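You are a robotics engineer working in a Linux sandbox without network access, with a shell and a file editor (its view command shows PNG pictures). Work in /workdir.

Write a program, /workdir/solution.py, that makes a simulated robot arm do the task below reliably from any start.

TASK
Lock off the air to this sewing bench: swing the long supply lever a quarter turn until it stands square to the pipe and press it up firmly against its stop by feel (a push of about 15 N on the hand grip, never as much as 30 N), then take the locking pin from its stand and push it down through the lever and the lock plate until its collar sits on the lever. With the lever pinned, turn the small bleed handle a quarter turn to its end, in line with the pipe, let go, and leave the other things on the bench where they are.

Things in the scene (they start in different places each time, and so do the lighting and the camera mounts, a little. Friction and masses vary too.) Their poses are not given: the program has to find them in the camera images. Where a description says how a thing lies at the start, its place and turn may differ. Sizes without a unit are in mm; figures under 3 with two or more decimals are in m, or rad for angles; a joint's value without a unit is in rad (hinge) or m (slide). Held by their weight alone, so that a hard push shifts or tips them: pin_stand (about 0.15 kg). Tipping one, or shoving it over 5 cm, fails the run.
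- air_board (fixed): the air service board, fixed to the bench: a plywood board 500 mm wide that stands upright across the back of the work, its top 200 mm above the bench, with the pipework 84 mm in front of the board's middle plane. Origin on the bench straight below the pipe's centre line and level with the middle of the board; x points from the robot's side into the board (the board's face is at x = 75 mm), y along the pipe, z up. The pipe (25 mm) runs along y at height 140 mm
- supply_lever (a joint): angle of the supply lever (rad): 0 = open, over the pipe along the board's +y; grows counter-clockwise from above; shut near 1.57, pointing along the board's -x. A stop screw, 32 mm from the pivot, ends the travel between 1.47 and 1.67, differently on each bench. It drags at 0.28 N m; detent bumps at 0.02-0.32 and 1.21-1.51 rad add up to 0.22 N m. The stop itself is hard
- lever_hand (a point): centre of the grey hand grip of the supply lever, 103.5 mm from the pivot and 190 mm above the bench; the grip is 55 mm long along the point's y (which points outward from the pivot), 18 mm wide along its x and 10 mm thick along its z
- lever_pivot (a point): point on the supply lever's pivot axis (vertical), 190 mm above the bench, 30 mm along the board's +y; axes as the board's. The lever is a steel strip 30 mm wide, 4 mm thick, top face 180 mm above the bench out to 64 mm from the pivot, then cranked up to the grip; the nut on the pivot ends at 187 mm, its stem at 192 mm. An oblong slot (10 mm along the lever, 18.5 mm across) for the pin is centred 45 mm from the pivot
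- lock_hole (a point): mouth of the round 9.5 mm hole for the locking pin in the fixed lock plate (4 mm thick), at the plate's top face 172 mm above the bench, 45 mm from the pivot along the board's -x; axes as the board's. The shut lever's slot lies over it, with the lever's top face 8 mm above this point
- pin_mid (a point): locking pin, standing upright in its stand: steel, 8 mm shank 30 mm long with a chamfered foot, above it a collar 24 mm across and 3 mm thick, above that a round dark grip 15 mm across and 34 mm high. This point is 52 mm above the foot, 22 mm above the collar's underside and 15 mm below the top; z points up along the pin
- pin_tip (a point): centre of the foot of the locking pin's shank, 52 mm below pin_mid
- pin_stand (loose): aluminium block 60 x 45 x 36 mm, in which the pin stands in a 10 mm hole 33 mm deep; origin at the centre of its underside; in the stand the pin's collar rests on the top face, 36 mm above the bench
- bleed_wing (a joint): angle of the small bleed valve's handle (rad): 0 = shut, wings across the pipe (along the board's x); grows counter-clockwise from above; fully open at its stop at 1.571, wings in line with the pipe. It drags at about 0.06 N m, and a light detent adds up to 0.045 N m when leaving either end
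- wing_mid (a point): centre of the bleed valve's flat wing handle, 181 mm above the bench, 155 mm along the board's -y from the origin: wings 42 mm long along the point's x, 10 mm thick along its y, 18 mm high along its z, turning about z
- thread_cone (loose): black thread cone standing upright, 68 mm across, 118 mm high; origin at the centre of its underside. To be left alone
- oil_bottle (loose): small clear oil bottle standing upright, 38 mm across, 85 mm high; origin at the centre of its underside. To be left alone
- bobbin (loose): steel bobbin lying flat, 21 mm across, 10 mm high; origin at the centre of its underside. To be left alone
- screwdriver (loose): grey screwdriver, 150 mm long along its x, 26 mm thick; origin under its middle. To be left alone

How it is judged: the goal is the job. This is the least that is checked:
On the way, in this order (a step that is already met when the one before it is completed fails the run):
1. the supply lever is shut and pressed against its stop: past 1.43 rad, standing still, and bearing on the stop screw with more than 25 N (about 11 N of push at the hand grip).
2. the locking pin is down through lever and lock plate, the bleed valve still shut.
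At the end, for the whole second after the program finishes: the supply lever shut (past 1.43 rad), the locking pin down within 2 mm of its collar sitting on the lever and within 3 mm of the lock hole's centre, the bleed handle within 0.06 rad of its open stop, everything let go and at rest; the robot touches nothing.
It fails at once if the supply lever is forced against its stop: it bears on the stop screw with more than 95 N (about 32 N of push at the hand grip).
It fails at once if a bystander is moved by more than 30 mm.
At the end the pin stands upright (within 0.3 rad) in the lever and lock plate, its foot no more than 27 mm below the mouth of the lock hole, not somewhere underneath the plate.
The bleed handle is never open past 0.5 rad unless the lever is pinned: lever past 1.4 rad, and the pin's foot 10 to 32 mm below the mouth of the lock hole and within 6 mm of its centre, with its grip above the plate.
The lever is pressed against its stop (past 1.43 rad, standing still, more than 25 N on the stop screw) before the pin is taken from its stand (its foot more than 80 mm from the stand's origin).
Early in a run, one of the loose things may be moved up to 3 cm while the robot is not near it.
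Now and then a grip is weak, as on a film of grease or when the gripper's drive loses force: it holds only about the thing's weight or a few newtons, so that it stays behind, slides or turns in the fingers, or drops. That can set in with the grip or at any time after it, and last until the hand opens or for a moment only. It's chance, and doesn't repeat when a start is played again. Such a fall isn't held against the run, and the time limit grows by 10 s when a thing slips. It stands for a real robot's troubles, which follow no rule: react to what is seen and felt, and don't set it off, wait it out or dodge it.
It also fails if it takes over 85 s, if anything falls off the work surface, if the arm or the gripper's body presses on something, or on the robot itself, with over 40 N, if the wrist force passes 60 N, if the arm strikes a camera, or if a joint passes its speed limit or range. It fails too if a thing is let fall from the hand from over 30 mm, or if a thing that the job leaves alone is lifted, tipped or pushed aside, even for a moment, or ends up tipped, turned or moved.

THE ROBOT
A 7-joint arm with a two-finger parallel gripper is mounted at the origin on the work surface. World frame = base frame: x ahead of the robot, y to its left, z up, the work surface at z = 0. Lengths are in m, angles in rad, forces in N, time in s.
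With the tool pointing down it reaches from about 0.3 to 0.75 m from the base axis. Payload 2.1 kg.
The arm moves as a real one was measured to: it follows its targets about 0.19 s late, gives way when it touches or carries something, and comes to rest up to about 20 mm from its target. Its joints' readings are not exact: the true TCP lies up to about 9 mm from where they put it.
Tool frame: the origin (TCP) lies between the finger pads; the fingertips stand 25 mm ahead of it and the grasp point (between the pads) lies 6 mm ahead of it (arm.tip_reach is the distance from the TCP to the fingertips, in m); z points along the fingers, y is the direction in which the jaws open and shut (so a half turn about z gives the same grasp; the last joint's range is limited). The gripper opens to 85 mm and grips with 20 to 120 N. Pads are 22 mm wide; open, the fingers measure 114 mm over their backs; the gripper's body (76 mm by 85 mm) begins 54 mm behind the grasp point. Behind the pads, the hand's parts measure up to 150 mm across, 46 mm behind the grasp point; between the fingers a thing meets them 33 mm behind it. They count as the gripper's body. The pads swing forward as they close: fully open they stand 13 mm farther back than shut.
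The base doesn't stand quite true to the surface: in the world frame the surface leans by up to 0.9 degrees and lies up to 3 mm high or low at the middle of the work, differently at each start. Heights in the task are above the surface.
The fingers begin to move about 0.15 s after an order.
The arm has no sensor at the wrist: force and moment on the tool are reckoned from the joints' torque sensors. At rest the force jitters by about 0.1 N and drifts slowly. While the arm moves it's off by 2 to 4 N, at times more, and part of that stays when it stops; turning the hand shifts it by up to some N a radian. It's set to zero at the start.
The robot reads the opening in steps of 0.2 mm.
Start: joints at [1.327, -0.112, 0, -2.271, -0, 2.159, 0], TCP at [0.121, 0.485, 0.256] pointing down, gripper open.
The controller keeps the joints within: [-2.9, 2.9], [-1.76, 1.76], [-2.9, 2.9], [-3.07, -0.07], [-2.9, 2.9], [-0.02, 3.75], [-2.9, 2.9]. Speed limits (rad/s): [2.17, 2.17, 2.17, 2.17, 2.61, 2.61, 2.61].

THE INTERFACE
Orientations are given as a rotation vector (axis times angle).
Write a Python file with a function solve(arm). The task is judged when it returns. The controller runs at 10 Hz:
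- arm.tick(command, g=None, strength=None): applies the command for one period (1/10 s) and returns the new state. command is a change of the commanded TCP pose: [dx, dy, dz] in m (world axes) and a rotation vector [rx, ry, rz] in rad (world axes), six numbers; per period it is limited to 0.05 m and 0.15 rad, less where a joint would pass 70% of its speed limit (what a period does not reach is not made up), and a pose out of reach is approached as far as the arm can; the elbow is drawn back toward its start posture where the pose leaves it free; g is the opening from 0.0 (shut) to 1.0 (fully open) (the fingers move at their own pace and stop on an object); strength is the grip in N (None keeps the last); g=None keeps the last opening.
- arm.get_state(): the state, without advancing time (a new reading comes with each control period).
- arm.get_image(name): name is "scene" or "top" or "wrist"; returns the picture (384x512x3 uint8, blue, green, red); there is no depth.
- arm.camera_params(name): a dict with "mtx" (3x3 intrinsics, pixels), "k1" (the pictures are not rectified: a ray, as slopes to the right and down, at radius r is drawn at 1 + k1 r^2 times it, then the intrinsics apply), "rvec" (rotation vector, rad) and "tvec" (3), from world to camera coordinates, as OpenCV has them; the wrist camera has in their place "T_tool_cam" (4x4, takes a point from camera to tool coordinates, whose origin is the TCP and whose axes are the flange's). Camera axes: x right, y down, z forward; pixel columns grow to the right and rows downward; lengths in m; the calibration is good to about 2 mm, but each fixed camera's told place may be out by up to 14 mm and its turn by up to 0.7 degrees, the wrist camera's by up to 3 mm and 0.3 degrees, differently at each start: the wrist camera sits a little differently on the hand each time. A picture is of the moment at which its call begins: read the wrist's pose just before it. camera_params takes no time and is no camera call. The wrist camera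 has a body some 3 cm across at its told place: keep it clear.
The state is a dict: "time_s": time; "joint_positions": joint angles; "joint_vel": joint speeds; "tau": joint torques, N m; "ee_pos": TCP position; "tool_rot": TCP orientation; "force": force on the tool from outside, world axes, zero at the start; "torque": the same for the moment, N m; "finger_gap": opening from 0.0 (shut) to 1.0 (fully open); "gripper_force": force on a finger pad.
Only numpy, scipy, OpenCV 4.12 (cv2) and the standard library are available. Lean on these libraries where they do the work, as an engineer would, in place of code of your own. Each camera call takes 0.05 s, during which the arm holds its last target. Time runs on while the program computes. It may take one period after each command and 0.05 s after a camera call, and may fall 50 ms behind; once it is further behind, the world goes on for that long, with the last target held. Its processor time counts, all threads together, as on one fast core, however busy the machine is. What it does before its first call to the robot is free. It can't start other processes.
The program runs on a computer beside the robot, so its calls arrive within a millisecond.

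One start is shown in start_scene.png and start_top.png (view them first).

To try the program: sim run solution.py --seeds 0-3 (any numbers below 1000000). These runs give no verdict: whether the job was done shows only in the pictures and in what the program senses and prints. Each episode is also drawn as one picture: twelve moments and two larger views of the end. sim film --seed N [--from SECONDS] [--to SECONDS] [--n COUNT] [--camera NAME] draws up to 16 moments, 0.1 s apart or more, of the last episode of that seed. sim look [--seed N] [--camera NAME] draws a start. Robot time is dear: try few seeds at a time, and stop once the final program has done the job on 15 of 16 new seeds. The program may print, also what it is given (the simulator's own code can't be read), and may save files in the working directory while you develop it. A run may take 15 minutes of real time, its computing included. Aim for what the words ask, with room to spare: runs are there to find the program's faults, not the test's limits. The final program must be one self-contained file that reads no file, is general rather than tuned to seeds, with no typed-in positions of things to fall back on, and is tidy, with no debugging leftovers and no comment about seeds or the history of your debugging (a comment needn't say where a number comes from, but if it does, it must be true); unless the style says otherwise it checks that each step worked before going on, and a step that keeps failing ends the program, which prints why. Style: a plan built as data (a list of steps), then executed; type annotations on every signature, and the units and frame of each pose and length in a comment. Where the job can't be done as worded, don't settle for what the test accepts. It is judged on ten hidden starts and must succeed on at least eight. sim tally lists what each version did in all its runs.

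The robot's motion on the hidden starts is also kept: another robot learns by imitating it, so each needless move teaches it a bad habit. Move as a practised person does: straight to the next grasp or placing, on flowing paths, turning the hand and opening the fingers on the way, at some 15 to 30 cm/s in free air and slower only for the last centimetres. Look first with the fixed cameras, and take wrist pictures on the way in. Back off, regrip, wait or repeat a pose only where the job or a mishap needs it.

View /workdir/start_scene.png

View /workdir/start_top.png

```bash
cd /workdir; ls -la; sim --help; nproc; python3 -V; python3 -c "import matplotlib; print(matplotlib.__version__)"
```

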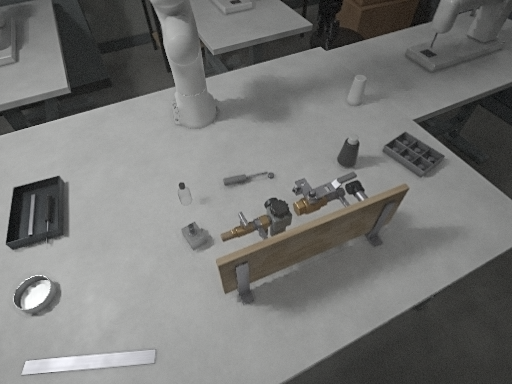

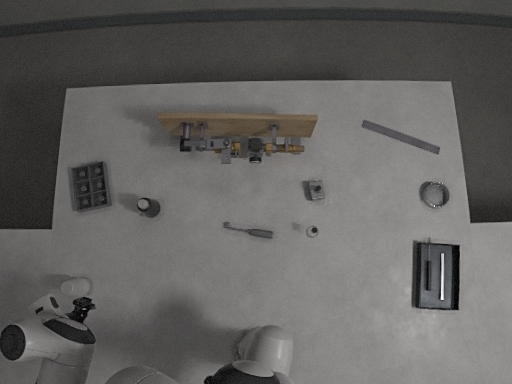

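```text
total 508
drwxr-xr-x  3 agent agent   4096 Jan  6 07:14 .
drwxr-xr-x 23 root  root    4096 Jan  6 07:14 ..
drwxr-xr-x  2 agent agent   4096 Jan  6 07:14 pics
-rw-r--r--  1 agent agent 258217 Jan  1  1970 start_scene.png
-rw-r--r--  1 agent agent 243182 Jan  1  1970 start_top.png
usage: sim [-h] {run,look,film,tally} ...

positional arguments:
  {run,look,film,tally}

options:
  -h, --help            show this help message and exit
4
Python 3.13.15
Traceback (most recent call last):
  File "<string>", line 1, in <module>
    import matplotlib; print(matplotlib.__version__)
    ^^^^^^^^^^^^^^^^^
ModuleNotFoundError: No module named 'matplotlib'
```

```bash
cd /workdir; for c in run look film tally; do sim $c --help; done; ls pics; python3 -c "
import cv2
for n,(x0,y0,x1,y1) in dict(top=(140,90,350,250),scene=(170,130,420,310)).items():
    im=cv2.imread(f'start_{n}.png')[y0:y1,x0:x1]
    cv2.imwrite(f'/tmp/z_{n}.png',cv2.resize(im,None,fx=5,fy=5,interpolation=cv2.INTER_CUBIC))
"
```

View /tmp/z_top.png

View /tmp/z_scene.png

```text
usage: sim run [-h] [--seeds SEEDS] [--film] program

positional arguments:
  program

options:
  -h, --help     show this help message and exit
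  --seeds SEEDS
  --film
usage: sim look [-h] [--seed SEED] [--camera CAMERA]

options:
  -h, --help       show this help message and exit
  --seed SEED
  --camera CAMERA
usage: sim film [-h] [--seed SEED] [--from START] [--to STOP] [--n N]
                [--camera CAMERA]

options:
  -h, --help       show this help message and exit
  --seed SEED
  --from START
  --to STOP
  --n N
  --camera CAMERA
usage: sim tally [-h] [program]

positional arguments:
  program

options:
  -h, --help  show this help message and exit
```

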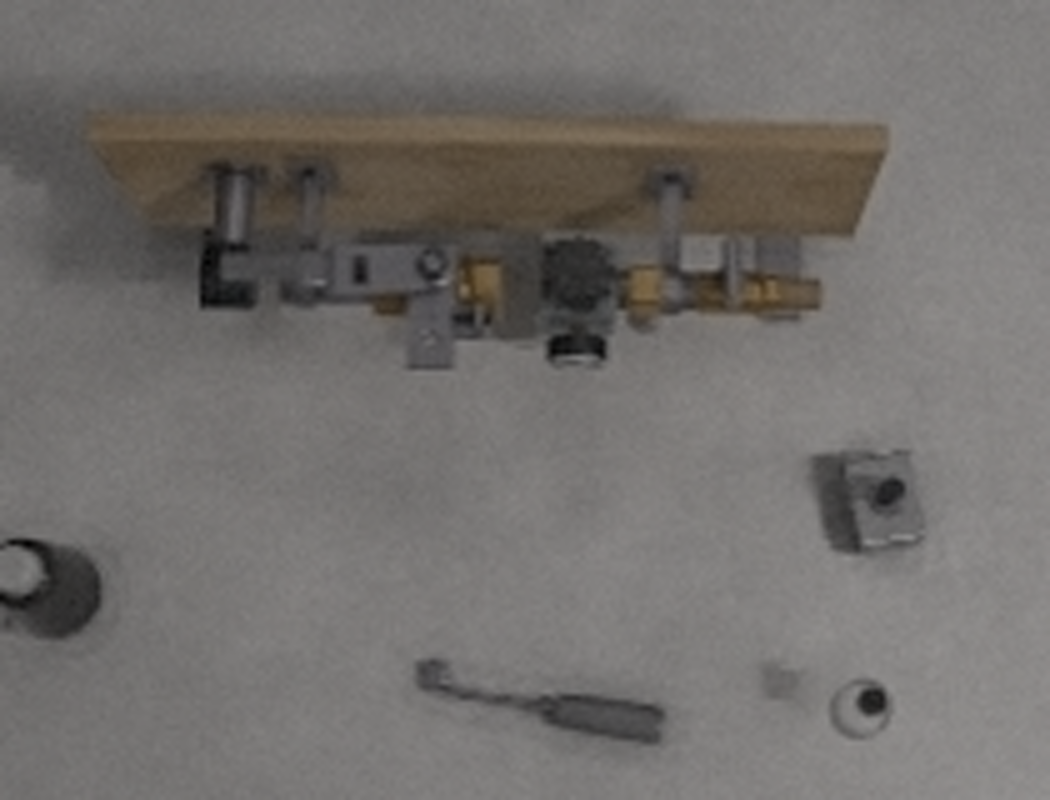

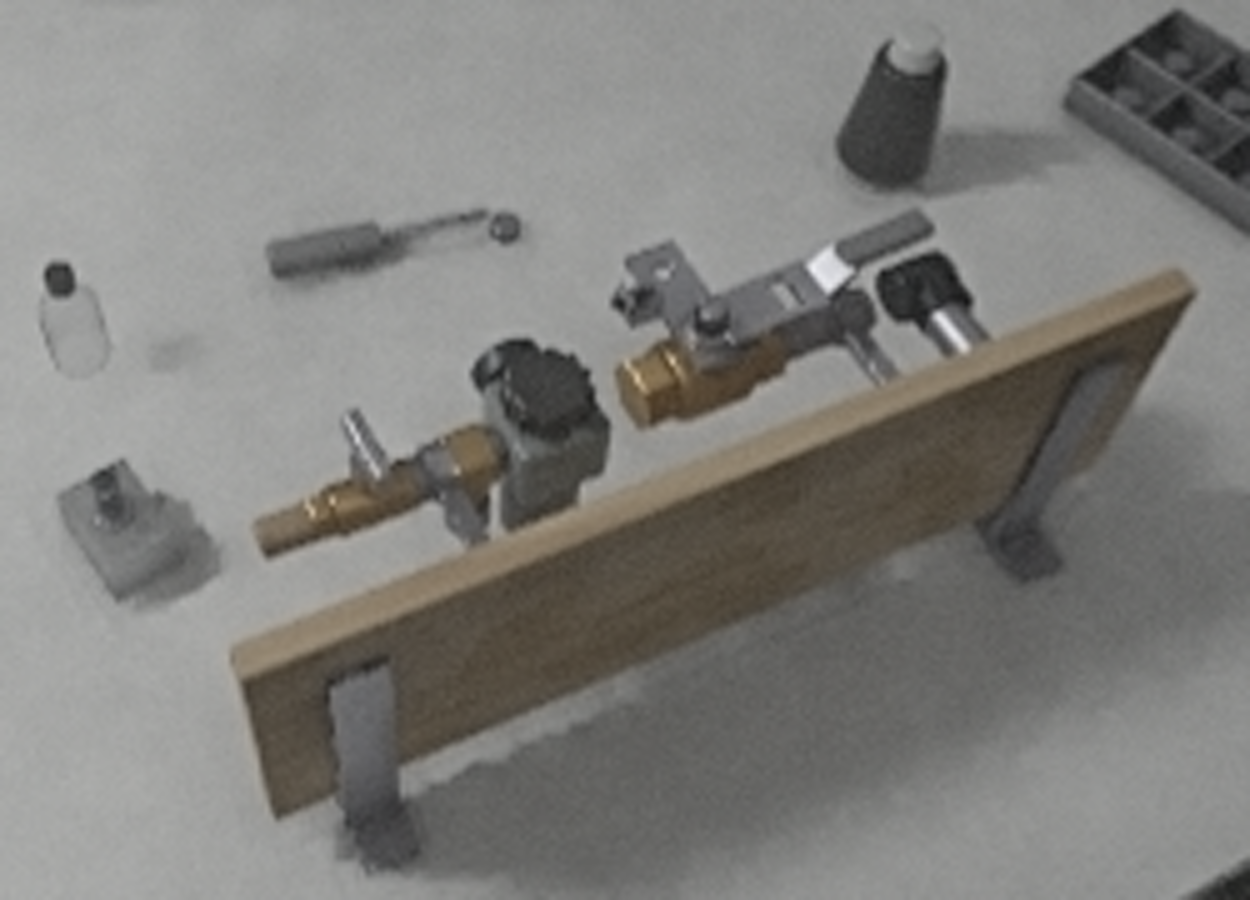

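```bash
cd /workdir; for s in 0 1 2 3 4 5 6 7 8 9 10 11; do sim look --seed $s --camera top; done; sim look --seed 0 --camera wrist; sim look --seed 0; ls -la pics
```

```text
picture: /workdir/pics/look_1.png
picture: /workdir/pics/look_2.png
picture: /workdir/pics/look_3.png
picture: /workdir/pics/look_4.png
picture: /workdir/pics/look_5.png
picture: /workdir/pics/look_6.png
picture: /workdir/pics/look_7.png
picture: /workdir/pics/look_8.png
picture: /workdir/pics/look_9.png
picture: /workdir/pics/look_10.png
picture: /workdir/pics/look_11.png
picture: /workdir/pics/look_12.png
picture: /workdir/pics/look_13.png
picture: /workdir/pics/look_14.png
total 3456
drwxr-xr-x 2 agent agent   4096 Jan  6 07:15 .
drwxr-xr-x 3 agent agent   4096 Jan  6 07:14 ..
-rw-r--r-- 1 agent agent 248759 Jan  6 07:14 look_1.png
-rw-r--r-- 1 agent agent 248556 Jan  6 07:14 look_10.png
-rw-r--r-- 1 agent agent 247935 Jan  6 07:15 look_11.png
-rw-r--r-- 1 agent agent 252375 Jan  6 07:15 look_12.png
-rw-r--r-- 1 agent agent 250590 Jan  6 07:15 look_13.png
-rw-r--r-- 1 agent agent 262991 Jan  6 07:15 look_14.png
-rw-r--r-- 1 agent agent 245804 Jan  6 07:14 look_2.png
-rw-r--r-- 1 agent agent 250121 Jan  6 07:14 look_3.png
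-rw-r--r-- 1 agent agent 247690 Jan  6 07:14 look_4.png
-rw-r--r-- 1 agent agent 251611 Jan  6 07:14 look_5.png
-rw-r--r-- 1 agent agent 249115 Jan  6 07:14 look_6.png
-rw-r--r-- 1 agent agent 241551 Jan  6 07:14 look_7.png
-rw-r--r-- 1 agent agent 250096 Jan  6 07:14 look_8.png
-rw-r--r-- 1 agent agent 250800 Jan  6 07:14 look_9.png
```

```bash
cd /workdir; python3 -c "
import cv2,numpy as np
ims=[cv2.imread(f'pics/look_{i}.png') for i in range(1,15)]
print([i.shape for i in ims])
cv2.imwrite('/tmp/m.png',np.vstack([np.hstack([i[40:300] for i in ims[r*3:r*3+3]]) for r in range(4)]))
"
```

View /tmp/m.png

View /workdir/pics/look_13.png

```text
[(384, 512, 3), (384, 512, 3), (384, 512, 3), (384, 512, 3), (384, 512, 3), (384, 512, 3), (384, 512, 3), (384, 512, 3), (384, 512, 3), (384, 512, 3), (384, 512, 3), (384, 512, 3), (384, 512, 3), (384, 512, 3)]
```

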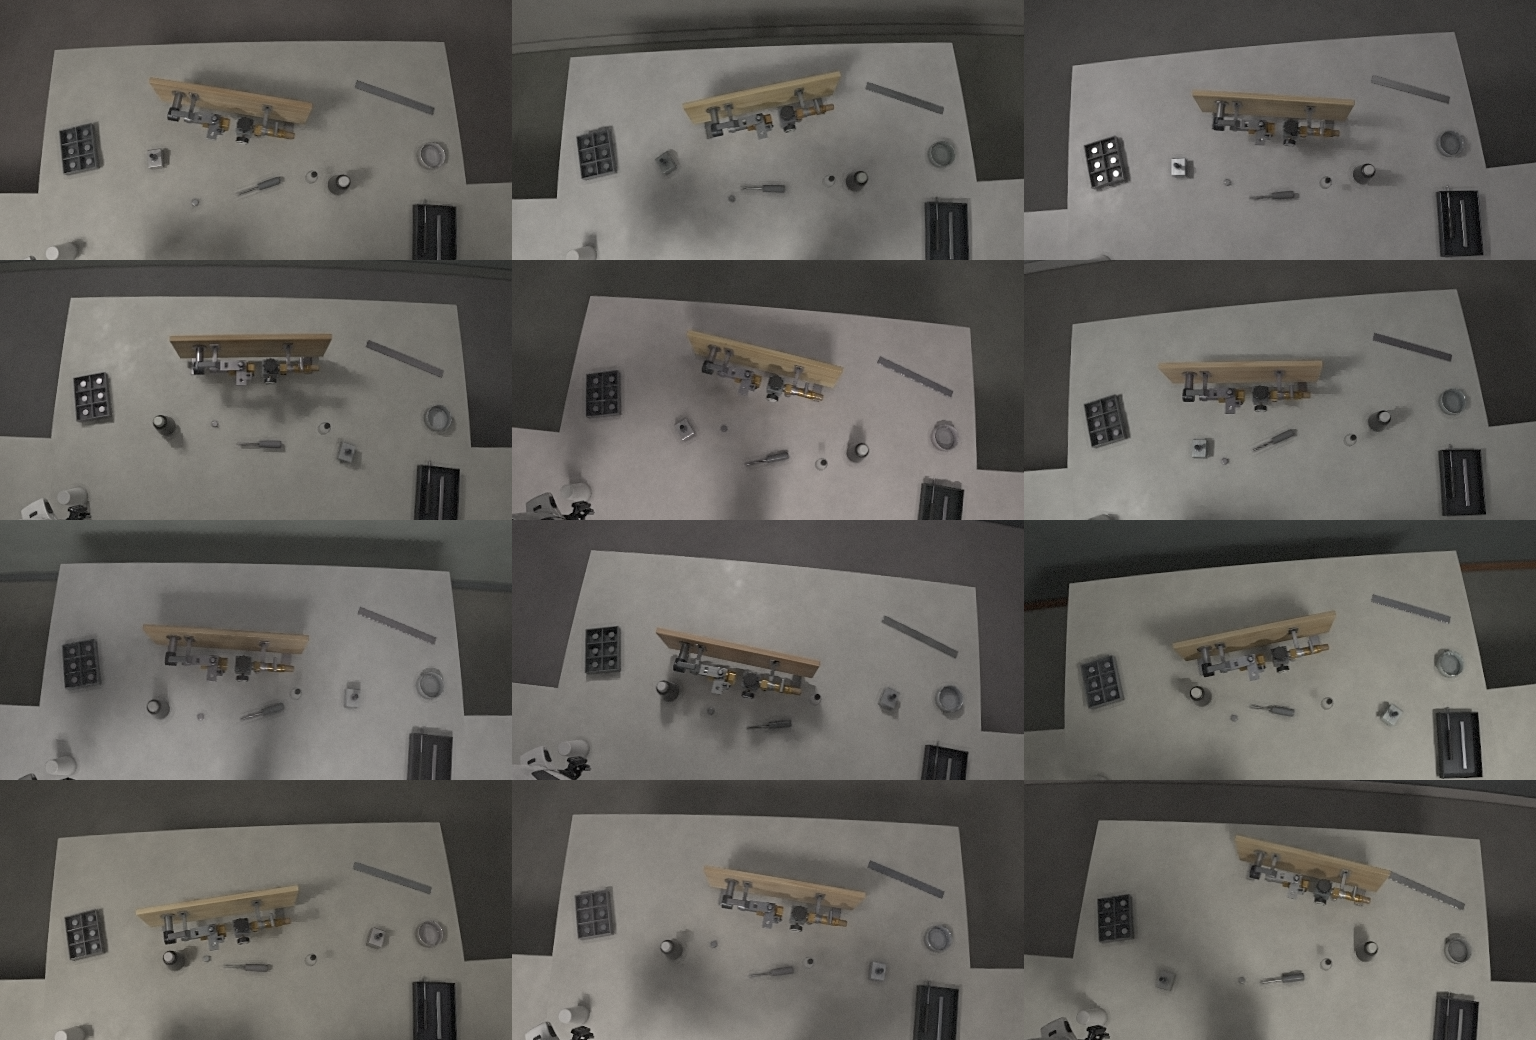

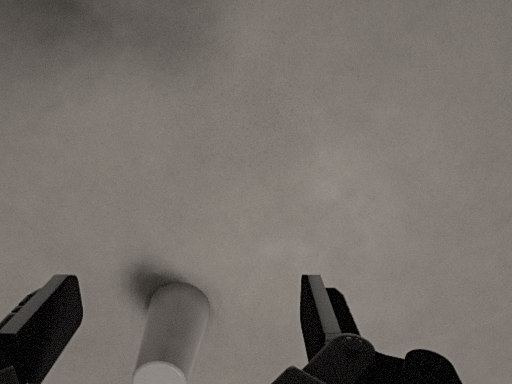

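```bash
cd /workdir; mkdir -p dev data; cat > dev/p0.py <<'E'
import pickle,time,numpy as np,os
def solve(arm):
    d=dict(state=arm.get_state())
    for n in ('top','scene','wrist'):
        d[n]=arm.get_image(n); d[n+'_p']=arm.camera_params(n)
    k=len([f for f in os.listdir('data') if f.startswith('s0_')])
    pickle.dump(d,open(f'data/s0_{time.time():.3f}.pkl','wb'))
    np.set_printoptions(precision=4,suppress=True)
    for n in ('top','scene','wrist'): print(n,d[n+'_p'])
    print(d['state'], arm.tip_reach, [a for a in dir(arm) if a[0]!='_'])
E
sim run dev/p0.py --seeds 0-1; ls data; sim tally
```

```text
seed 0: ran (1.45 s)
  peaks (forces smoothed over 0.04 s; joint_speed as a share of its limit): {'wrist_N': 0.03, 'joint_speed': 0.0}
  printed:
    top {'mtx': array([[372.9919,   0.    , 253.9245],
           [  0.    , 372.9919, 189.5133],
           [  0.    ,   0.    ,   1.    ]]), 'k1': -0.12086116617418616, 'rvec': array([ 2.0684, -2.1342,  0.2241]), 'tvec': array([0.0072, 0.5343, 1.1619])}
    scene {'mtx': array([[315.6063,   0.    , 253.4357],
           [  0.    , 315.6063, 188.1155],
           [  0.    ,   0.    ,   1.    ]]), 'k1': -0.01130157476519207, 'rvec': array([ 2.1129,  1.3976, -0.4704]), 'tvec': array([-0.2045, -0.2743,  1.3017])}
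    wrist {'mtx': array([[379.4644,   0.    , 250.4741],
           [  0.    , 379.4644, 198.3441],
           [  0.    ,   0.    ,   1.    ]]), 'k1': -0.020748996459144565, 'T_tool_cam': array([[ 0.0006,  0.9509,  0.3096, -0.0792],
           [-1.    ,  0.0009, -0.0007, -0.0245],
           [-0.0009, -0.3096,  0.9509, -0.1184],
           [ 0.    ,  0.    ,  0.    ,  1.    ]])}
    {'time_s': 0.0, 'joint_positions': array([ 1.327 , -0.1058,  0.    , -2.2702, -0.    ,  2.1593,  0.    ]), 'joint_vel': array([-0.0039, -0.0018, -0.0032, -0.0004,  0.0017,  0.0062,  0.0007]), 'tau': array([ -0.1022, -27.2716,  -0.1511,  22.76  ,   0.5728,   2.5487,
            -0.038 ]), 'ee_pos': array([0.1207, 0.4851, 0.2537]), 'tool_rot': array([ 2.4726,  1.9329, -0.0063]), 'force': array([0., 0., 0.]), 'torque': array([-0.0036, -0.0023, -0.0053]), 'gripper_force': 0.0, 'finger_gap': 1.0006557377049181} 0.025 ['PlanningError', 'camera_params', 'get_image', 'get_state', 'tick', 'tip_reach']
seed 1: ran (1.45 s)
  peaks (forces smoothed over 0.04 s; joint_speed as a share of its limit): {'wrist_N': 0.04, 'joint_speed': 0.0}
  printed:
    top {'mtx': array([[372.9919,   0.    , 253.9245],
           [  0.    , 372.9919, 189.5133],
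           [  0.    ,   0.    ,   1.    ]]), 'k1': -0.12086116617418616, 'rvec': array([ 2.0601, -2.1448,  0.2186]), 'tvec': array([0.0375, 0.5204, 1.1811])}
    scene {'mtx': array([[315.6063,   0.    , 253.4357],
           [  0.    , 315.6063, 188.1155],
           [  0.    ,   0.    ,   1.    ]]), 'k1': -0.01130157476519207, 'rvec': array([ 2.1111,  1.3316, -0.4874]), 'tvec': array([-0.2333, -0.2665,  1.2793])}
    wrist {'mtx': array([[379.4644,   0.    , 250.4741],
           [  0.    , 379.4644, 198.3441],
           [  0.    ,   0.    ,   1.    ]]), 'k1': -0.020748996459144565, 'T_tool_cam': array([[ 0.0006,  0.9509,  0.3096, -0.0792],
           [-1.    ,  0.0009, -0.0007, -0.0245],
           [-0.0009, -0.3096,  0.9509, -0.1184],
           [ 0.    ,  0.    ,  0.    ,  1.    ]])}
    {'time_s': 0.0, 'joint_positions': array([ 1.327 , -0.1057,  0.    , -2.2702,  0.    ,  2.1593, -0.    ]), 'joint_vel': array([-0.0032, -0.0005,  0.0044,  0.0038,  0.003 ,  0.0032,  0.0015]), 'tau': array([ -0.363 , -26.9324,  -0.4165,  22.9205,   0.6161,   2.5927,
            -0.0376]), 'ee_pos': array([0.1207, 0.4851, 0.2537]), 'tool_rot': array([ 2.4726,  1.9329, -0.0063]), 'force': array([0., 0., 0.]), 'torque': array([ 0.0053, -0.0121,  0.0036]), 'gripper_force': 0.0, 'finger_gap': 1.0006557377049181} 0.025 ['PlanningError', 'camera_params', 'get_image', 'get_state', 'tick', 'tip_reach']
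2 run
s0_1799219720.655.pkl
s0_1799219720.738.pkl
version 1, dev/p0.py: 2 runs, on seeds 0-1; peak wrist force 0 N, highest fall 0 mm, largest shift of a thing to be left alone 0 mm
The program as it stands hasn't run.
```

```bash
cd /workdir; cat > dev/c.py <<'E'
import pickle,glob,numpy as np,cv2
from scipy.spatial.transform import Rotation as Rot
np.set_printoptions(precision=4,suppress=True,linewidth=160)
E
cat > dev/t1.py <<'E'
from c import *
out=[]
for f in sorted(glob.glob('../data/s0_*')):
    d=pickle.load(open(f,'rb'))
    row=[]
    for n in('top','scene'):
        p=d[n+'_p'];R=Rot.from_rotvec(p['rvec']).as_matrix();print(n,-R.T@p['tvec'])
        im=cv2.GaussianBlur(d[n],(0,0),0.8).astype(float)
        s=(im[...,2]-im[...,0])/(im.sum(2)/3+10)
        row.append(cv2.cvtColor(np.clip(s*400,0,255).astype(np.uint8),cv2.COLOR_GRAY2BGR))
    row.append(d['scene'])
    out.append(np.hstack(row))
cv2.imwrite('/tmp/m.png',np.vstack(out))
E
cd dev; python3 t1.py
```

View /tmp/m.png

```text
top [0.2553 0.0102 1.2657]
scene [ 1.0327 -0.2402  0.7987]
top [ 0.2674 -0.0149  1.2505]
scene [ 1.0167 -0.2289  0.8518]
```

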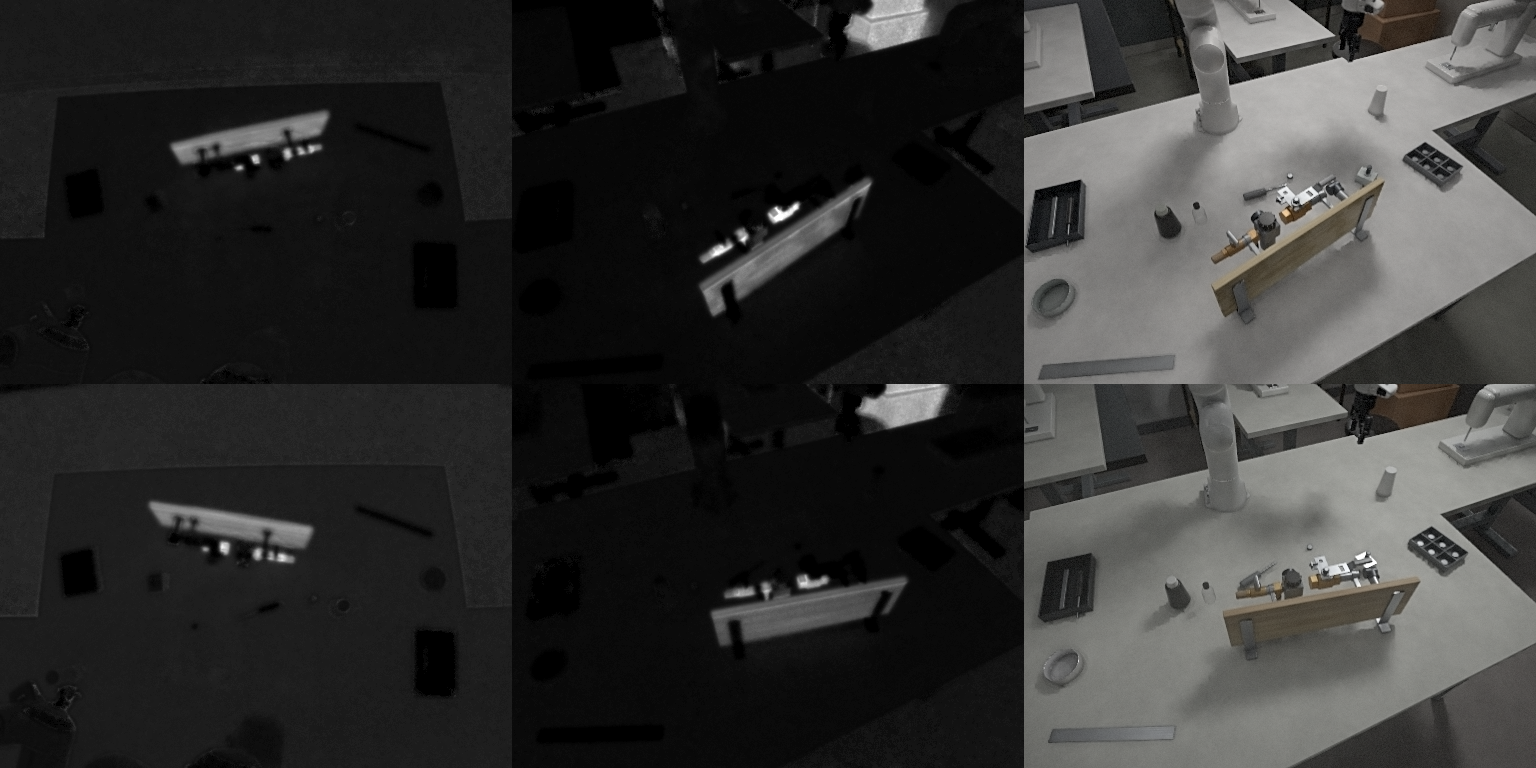

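```bash
cd /workdir; cat > dev/lib.py <<'E'
import numpy as np, cv2, pickle, time
from scipy.spatial.transform import Rotation as Rot
from scipy.optimize import least_squares
class View:
    def __init__(s,img,p,state=None):
        s.img=img;s.K=np.array(p['mtx']);s.k1=p['k1']
        if 'rvec' in p:
            s.R=Rot.from_rotvec(p['rvec']).as_matrix().T; s.c=-s.R@np.array(p['tvec'])
        else:
            Rt=Rot.from_rotvec(state['tool_rot']).as_matrix();T=np.array(p['T_tool_cam'])
            s.R=Rt@T[:3,:3]; s.c=state['ee_pos']+Rt@T[:3,3]
    def proj(s,P):
        q=(np.asarray(P)-s.c)@s.R; xy=q[...,:2]/q[...,2:]
        xy=xy*(1+s.k1*(xy**2).sum(-1,keepdims=True))
        return xy*s.K[0,0]+s.K[:2,2]
    def ray(s,uv):
        xy=cv2.undistortPoints(np.asarray(uv,float).reshape(-1,1,2),s.K,np.array([s.k1,0,0,0.])).reshape(-1,2)
        return np.c_[xy,np.ones(len(xy))]@s.R.T
    def back(s,uv,z):
        r=s.ray(uv); return s.c+r*((z-s.c[2])/r[:,2:])
def warmth(img):
    im=cv2.GaussianBlur(img,(0,0),0.8).astype(np.float32)
    return (im[...,2]-im[...,0])/(im.sum(2)/3+10)
def Rz(a): return Rot.from_rotvec([0,0,a]).as_matrix()
def coarse(v):
    w=warmth(v.img); m=(w>np.median(w)+0.2).astype(np.uint8)
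    m=cv2.morphologyEx(m,cv2.MORPH_OPEN,np.ones((3,3),np.uint8))
    n,l,st,_=cv2.connectedComponentsWithStats(m); k=1+np.argmax(st[1:,4])
    P=v.back(np.argwhere(l==k)[:,::-1],0.2)[:,:2]
    h=cv2.convexHull(P.astype(np.float32))[:,0]
    h=cv2.approxPolyDP(h,0.005,True)[:,0]
    e=np.roll(h,-1,0)-h; L=np.linalg.norm(e,axis=1); i=np.argmax((L>0.25)*(h+e/2)[:,0])
    yaw=np.arctan(-e[i,0]/e[i,1]); R=Rz(yaw)[:2,:2]; Q=P@R
    o=R@[Q[:,0].max()-0.093,(Q[:,1].max()+Q[:,1].min())/2]
    return o,yaw,np.ptp(Q[:,1])
def down(yaw): return Rot.from_rotvec([0,0,yaw])*Rot.from_rotvec([np.pi,0,0])
E
cat > dev/p1.py <<'E'
import sys; sys.path.insert(0,'/workdir/dev')
from lib import *
def solve(arm):
    log=dict(t=[],im=[]); 
    for n in ('top','scene','wrist'):
        log[n]=arm.get_image(n); log[n+'_p']=arm.camera_params(n)
    o,yaw,L=coarse(View(log['top'],log['top_p'])); print(o,yaw,L); log['board']=(o,yaw)
    B=lambda x,y,z: np.r_[o,0]+Rz(yaw)@np.array([x,y,z])
    s=arm.get_state(); S=dict(p=s['ee_pos'].copy(),yaw=1.327)
    def tick(p,y,g=None):
        s=arm.tick(np.r_[p-S['p'],0,0,y-S['yaw']],g); S['p']=p.copy();S['yaw']=y
        log['t'].append((p.copy(),y,s))
    def snap():
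        s=arm.get_state(); log['im'].append((s,arm.get_image('wrist'),len(log['t'])))
    def go(p,y,T,g=None,hold=8,every=0):
        p0,y0=S['p'].copy(),S['yaw']; n=int(T*10)
        for i in range(1,n+1):
            u=i/n;u=u*u*(3-2*u); tick(p0+(p-p0)*u,y0+(y-y0)*u,g)
            if every and i%every==0: snap()
        for i in range(hold): tick(p,y,g)
        snap()
    try:
        go(B(0,0.14,0.30),yaw-np.pi/2,3.4,0.5,every=4)
        go(B(0,0.135,0.25),yaw-np.pi/2,0.8)
        go(B(-0.07,0.10,0.26),yaw-np.pi/4,1.2)
        go(B(-0.10,0.03,0.25),yaw,1.2)
        go(B(-0.045,0.03,0.26),yaw,0.8,0.18)
        # slow ramps
        for ax in range(3):
            for sg in (1,-1):
                for i in range(12):
                    tick(S['p']+np.eye(3)[ax]*sg*0.001,S['yaw'])
        snap()
        go(B(0,-0.155,0.26),yaw,1.5,0.5,every=4)
    finally:
        pickle.dump(log,open(f'/workdir/data/p1_{time.time():.3f}.pkl','wb'))
E
sim run dev/p1.py --seeds 0-1
```

```text
seed 0: ran (23.25 s)
  peaks (forces smoothed over 0.04 s; joint_speed as a share of its limit): {'wrist_N': 1.04, 'joint_speed': 0.41}
  printed:
    [0.59980868 0.07524342] -0.19729787 0.4912132001098106
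seed 1: ran (23.25 s)
  peaks (forces smoothed over 0.04 s; joint_speed as a share of its limit): {'wrist_N': 1.09, 'joint_speed': 0.43}
  printed:
    [0.59532866 0.0075639 ] 0.17715672 0.4829440879558671
seed 0 drawn, picture: /workdir/pics/film_4_0.png
seed 1 drawn, picture: /workdir/pics/film_4_1.png
2 run
```

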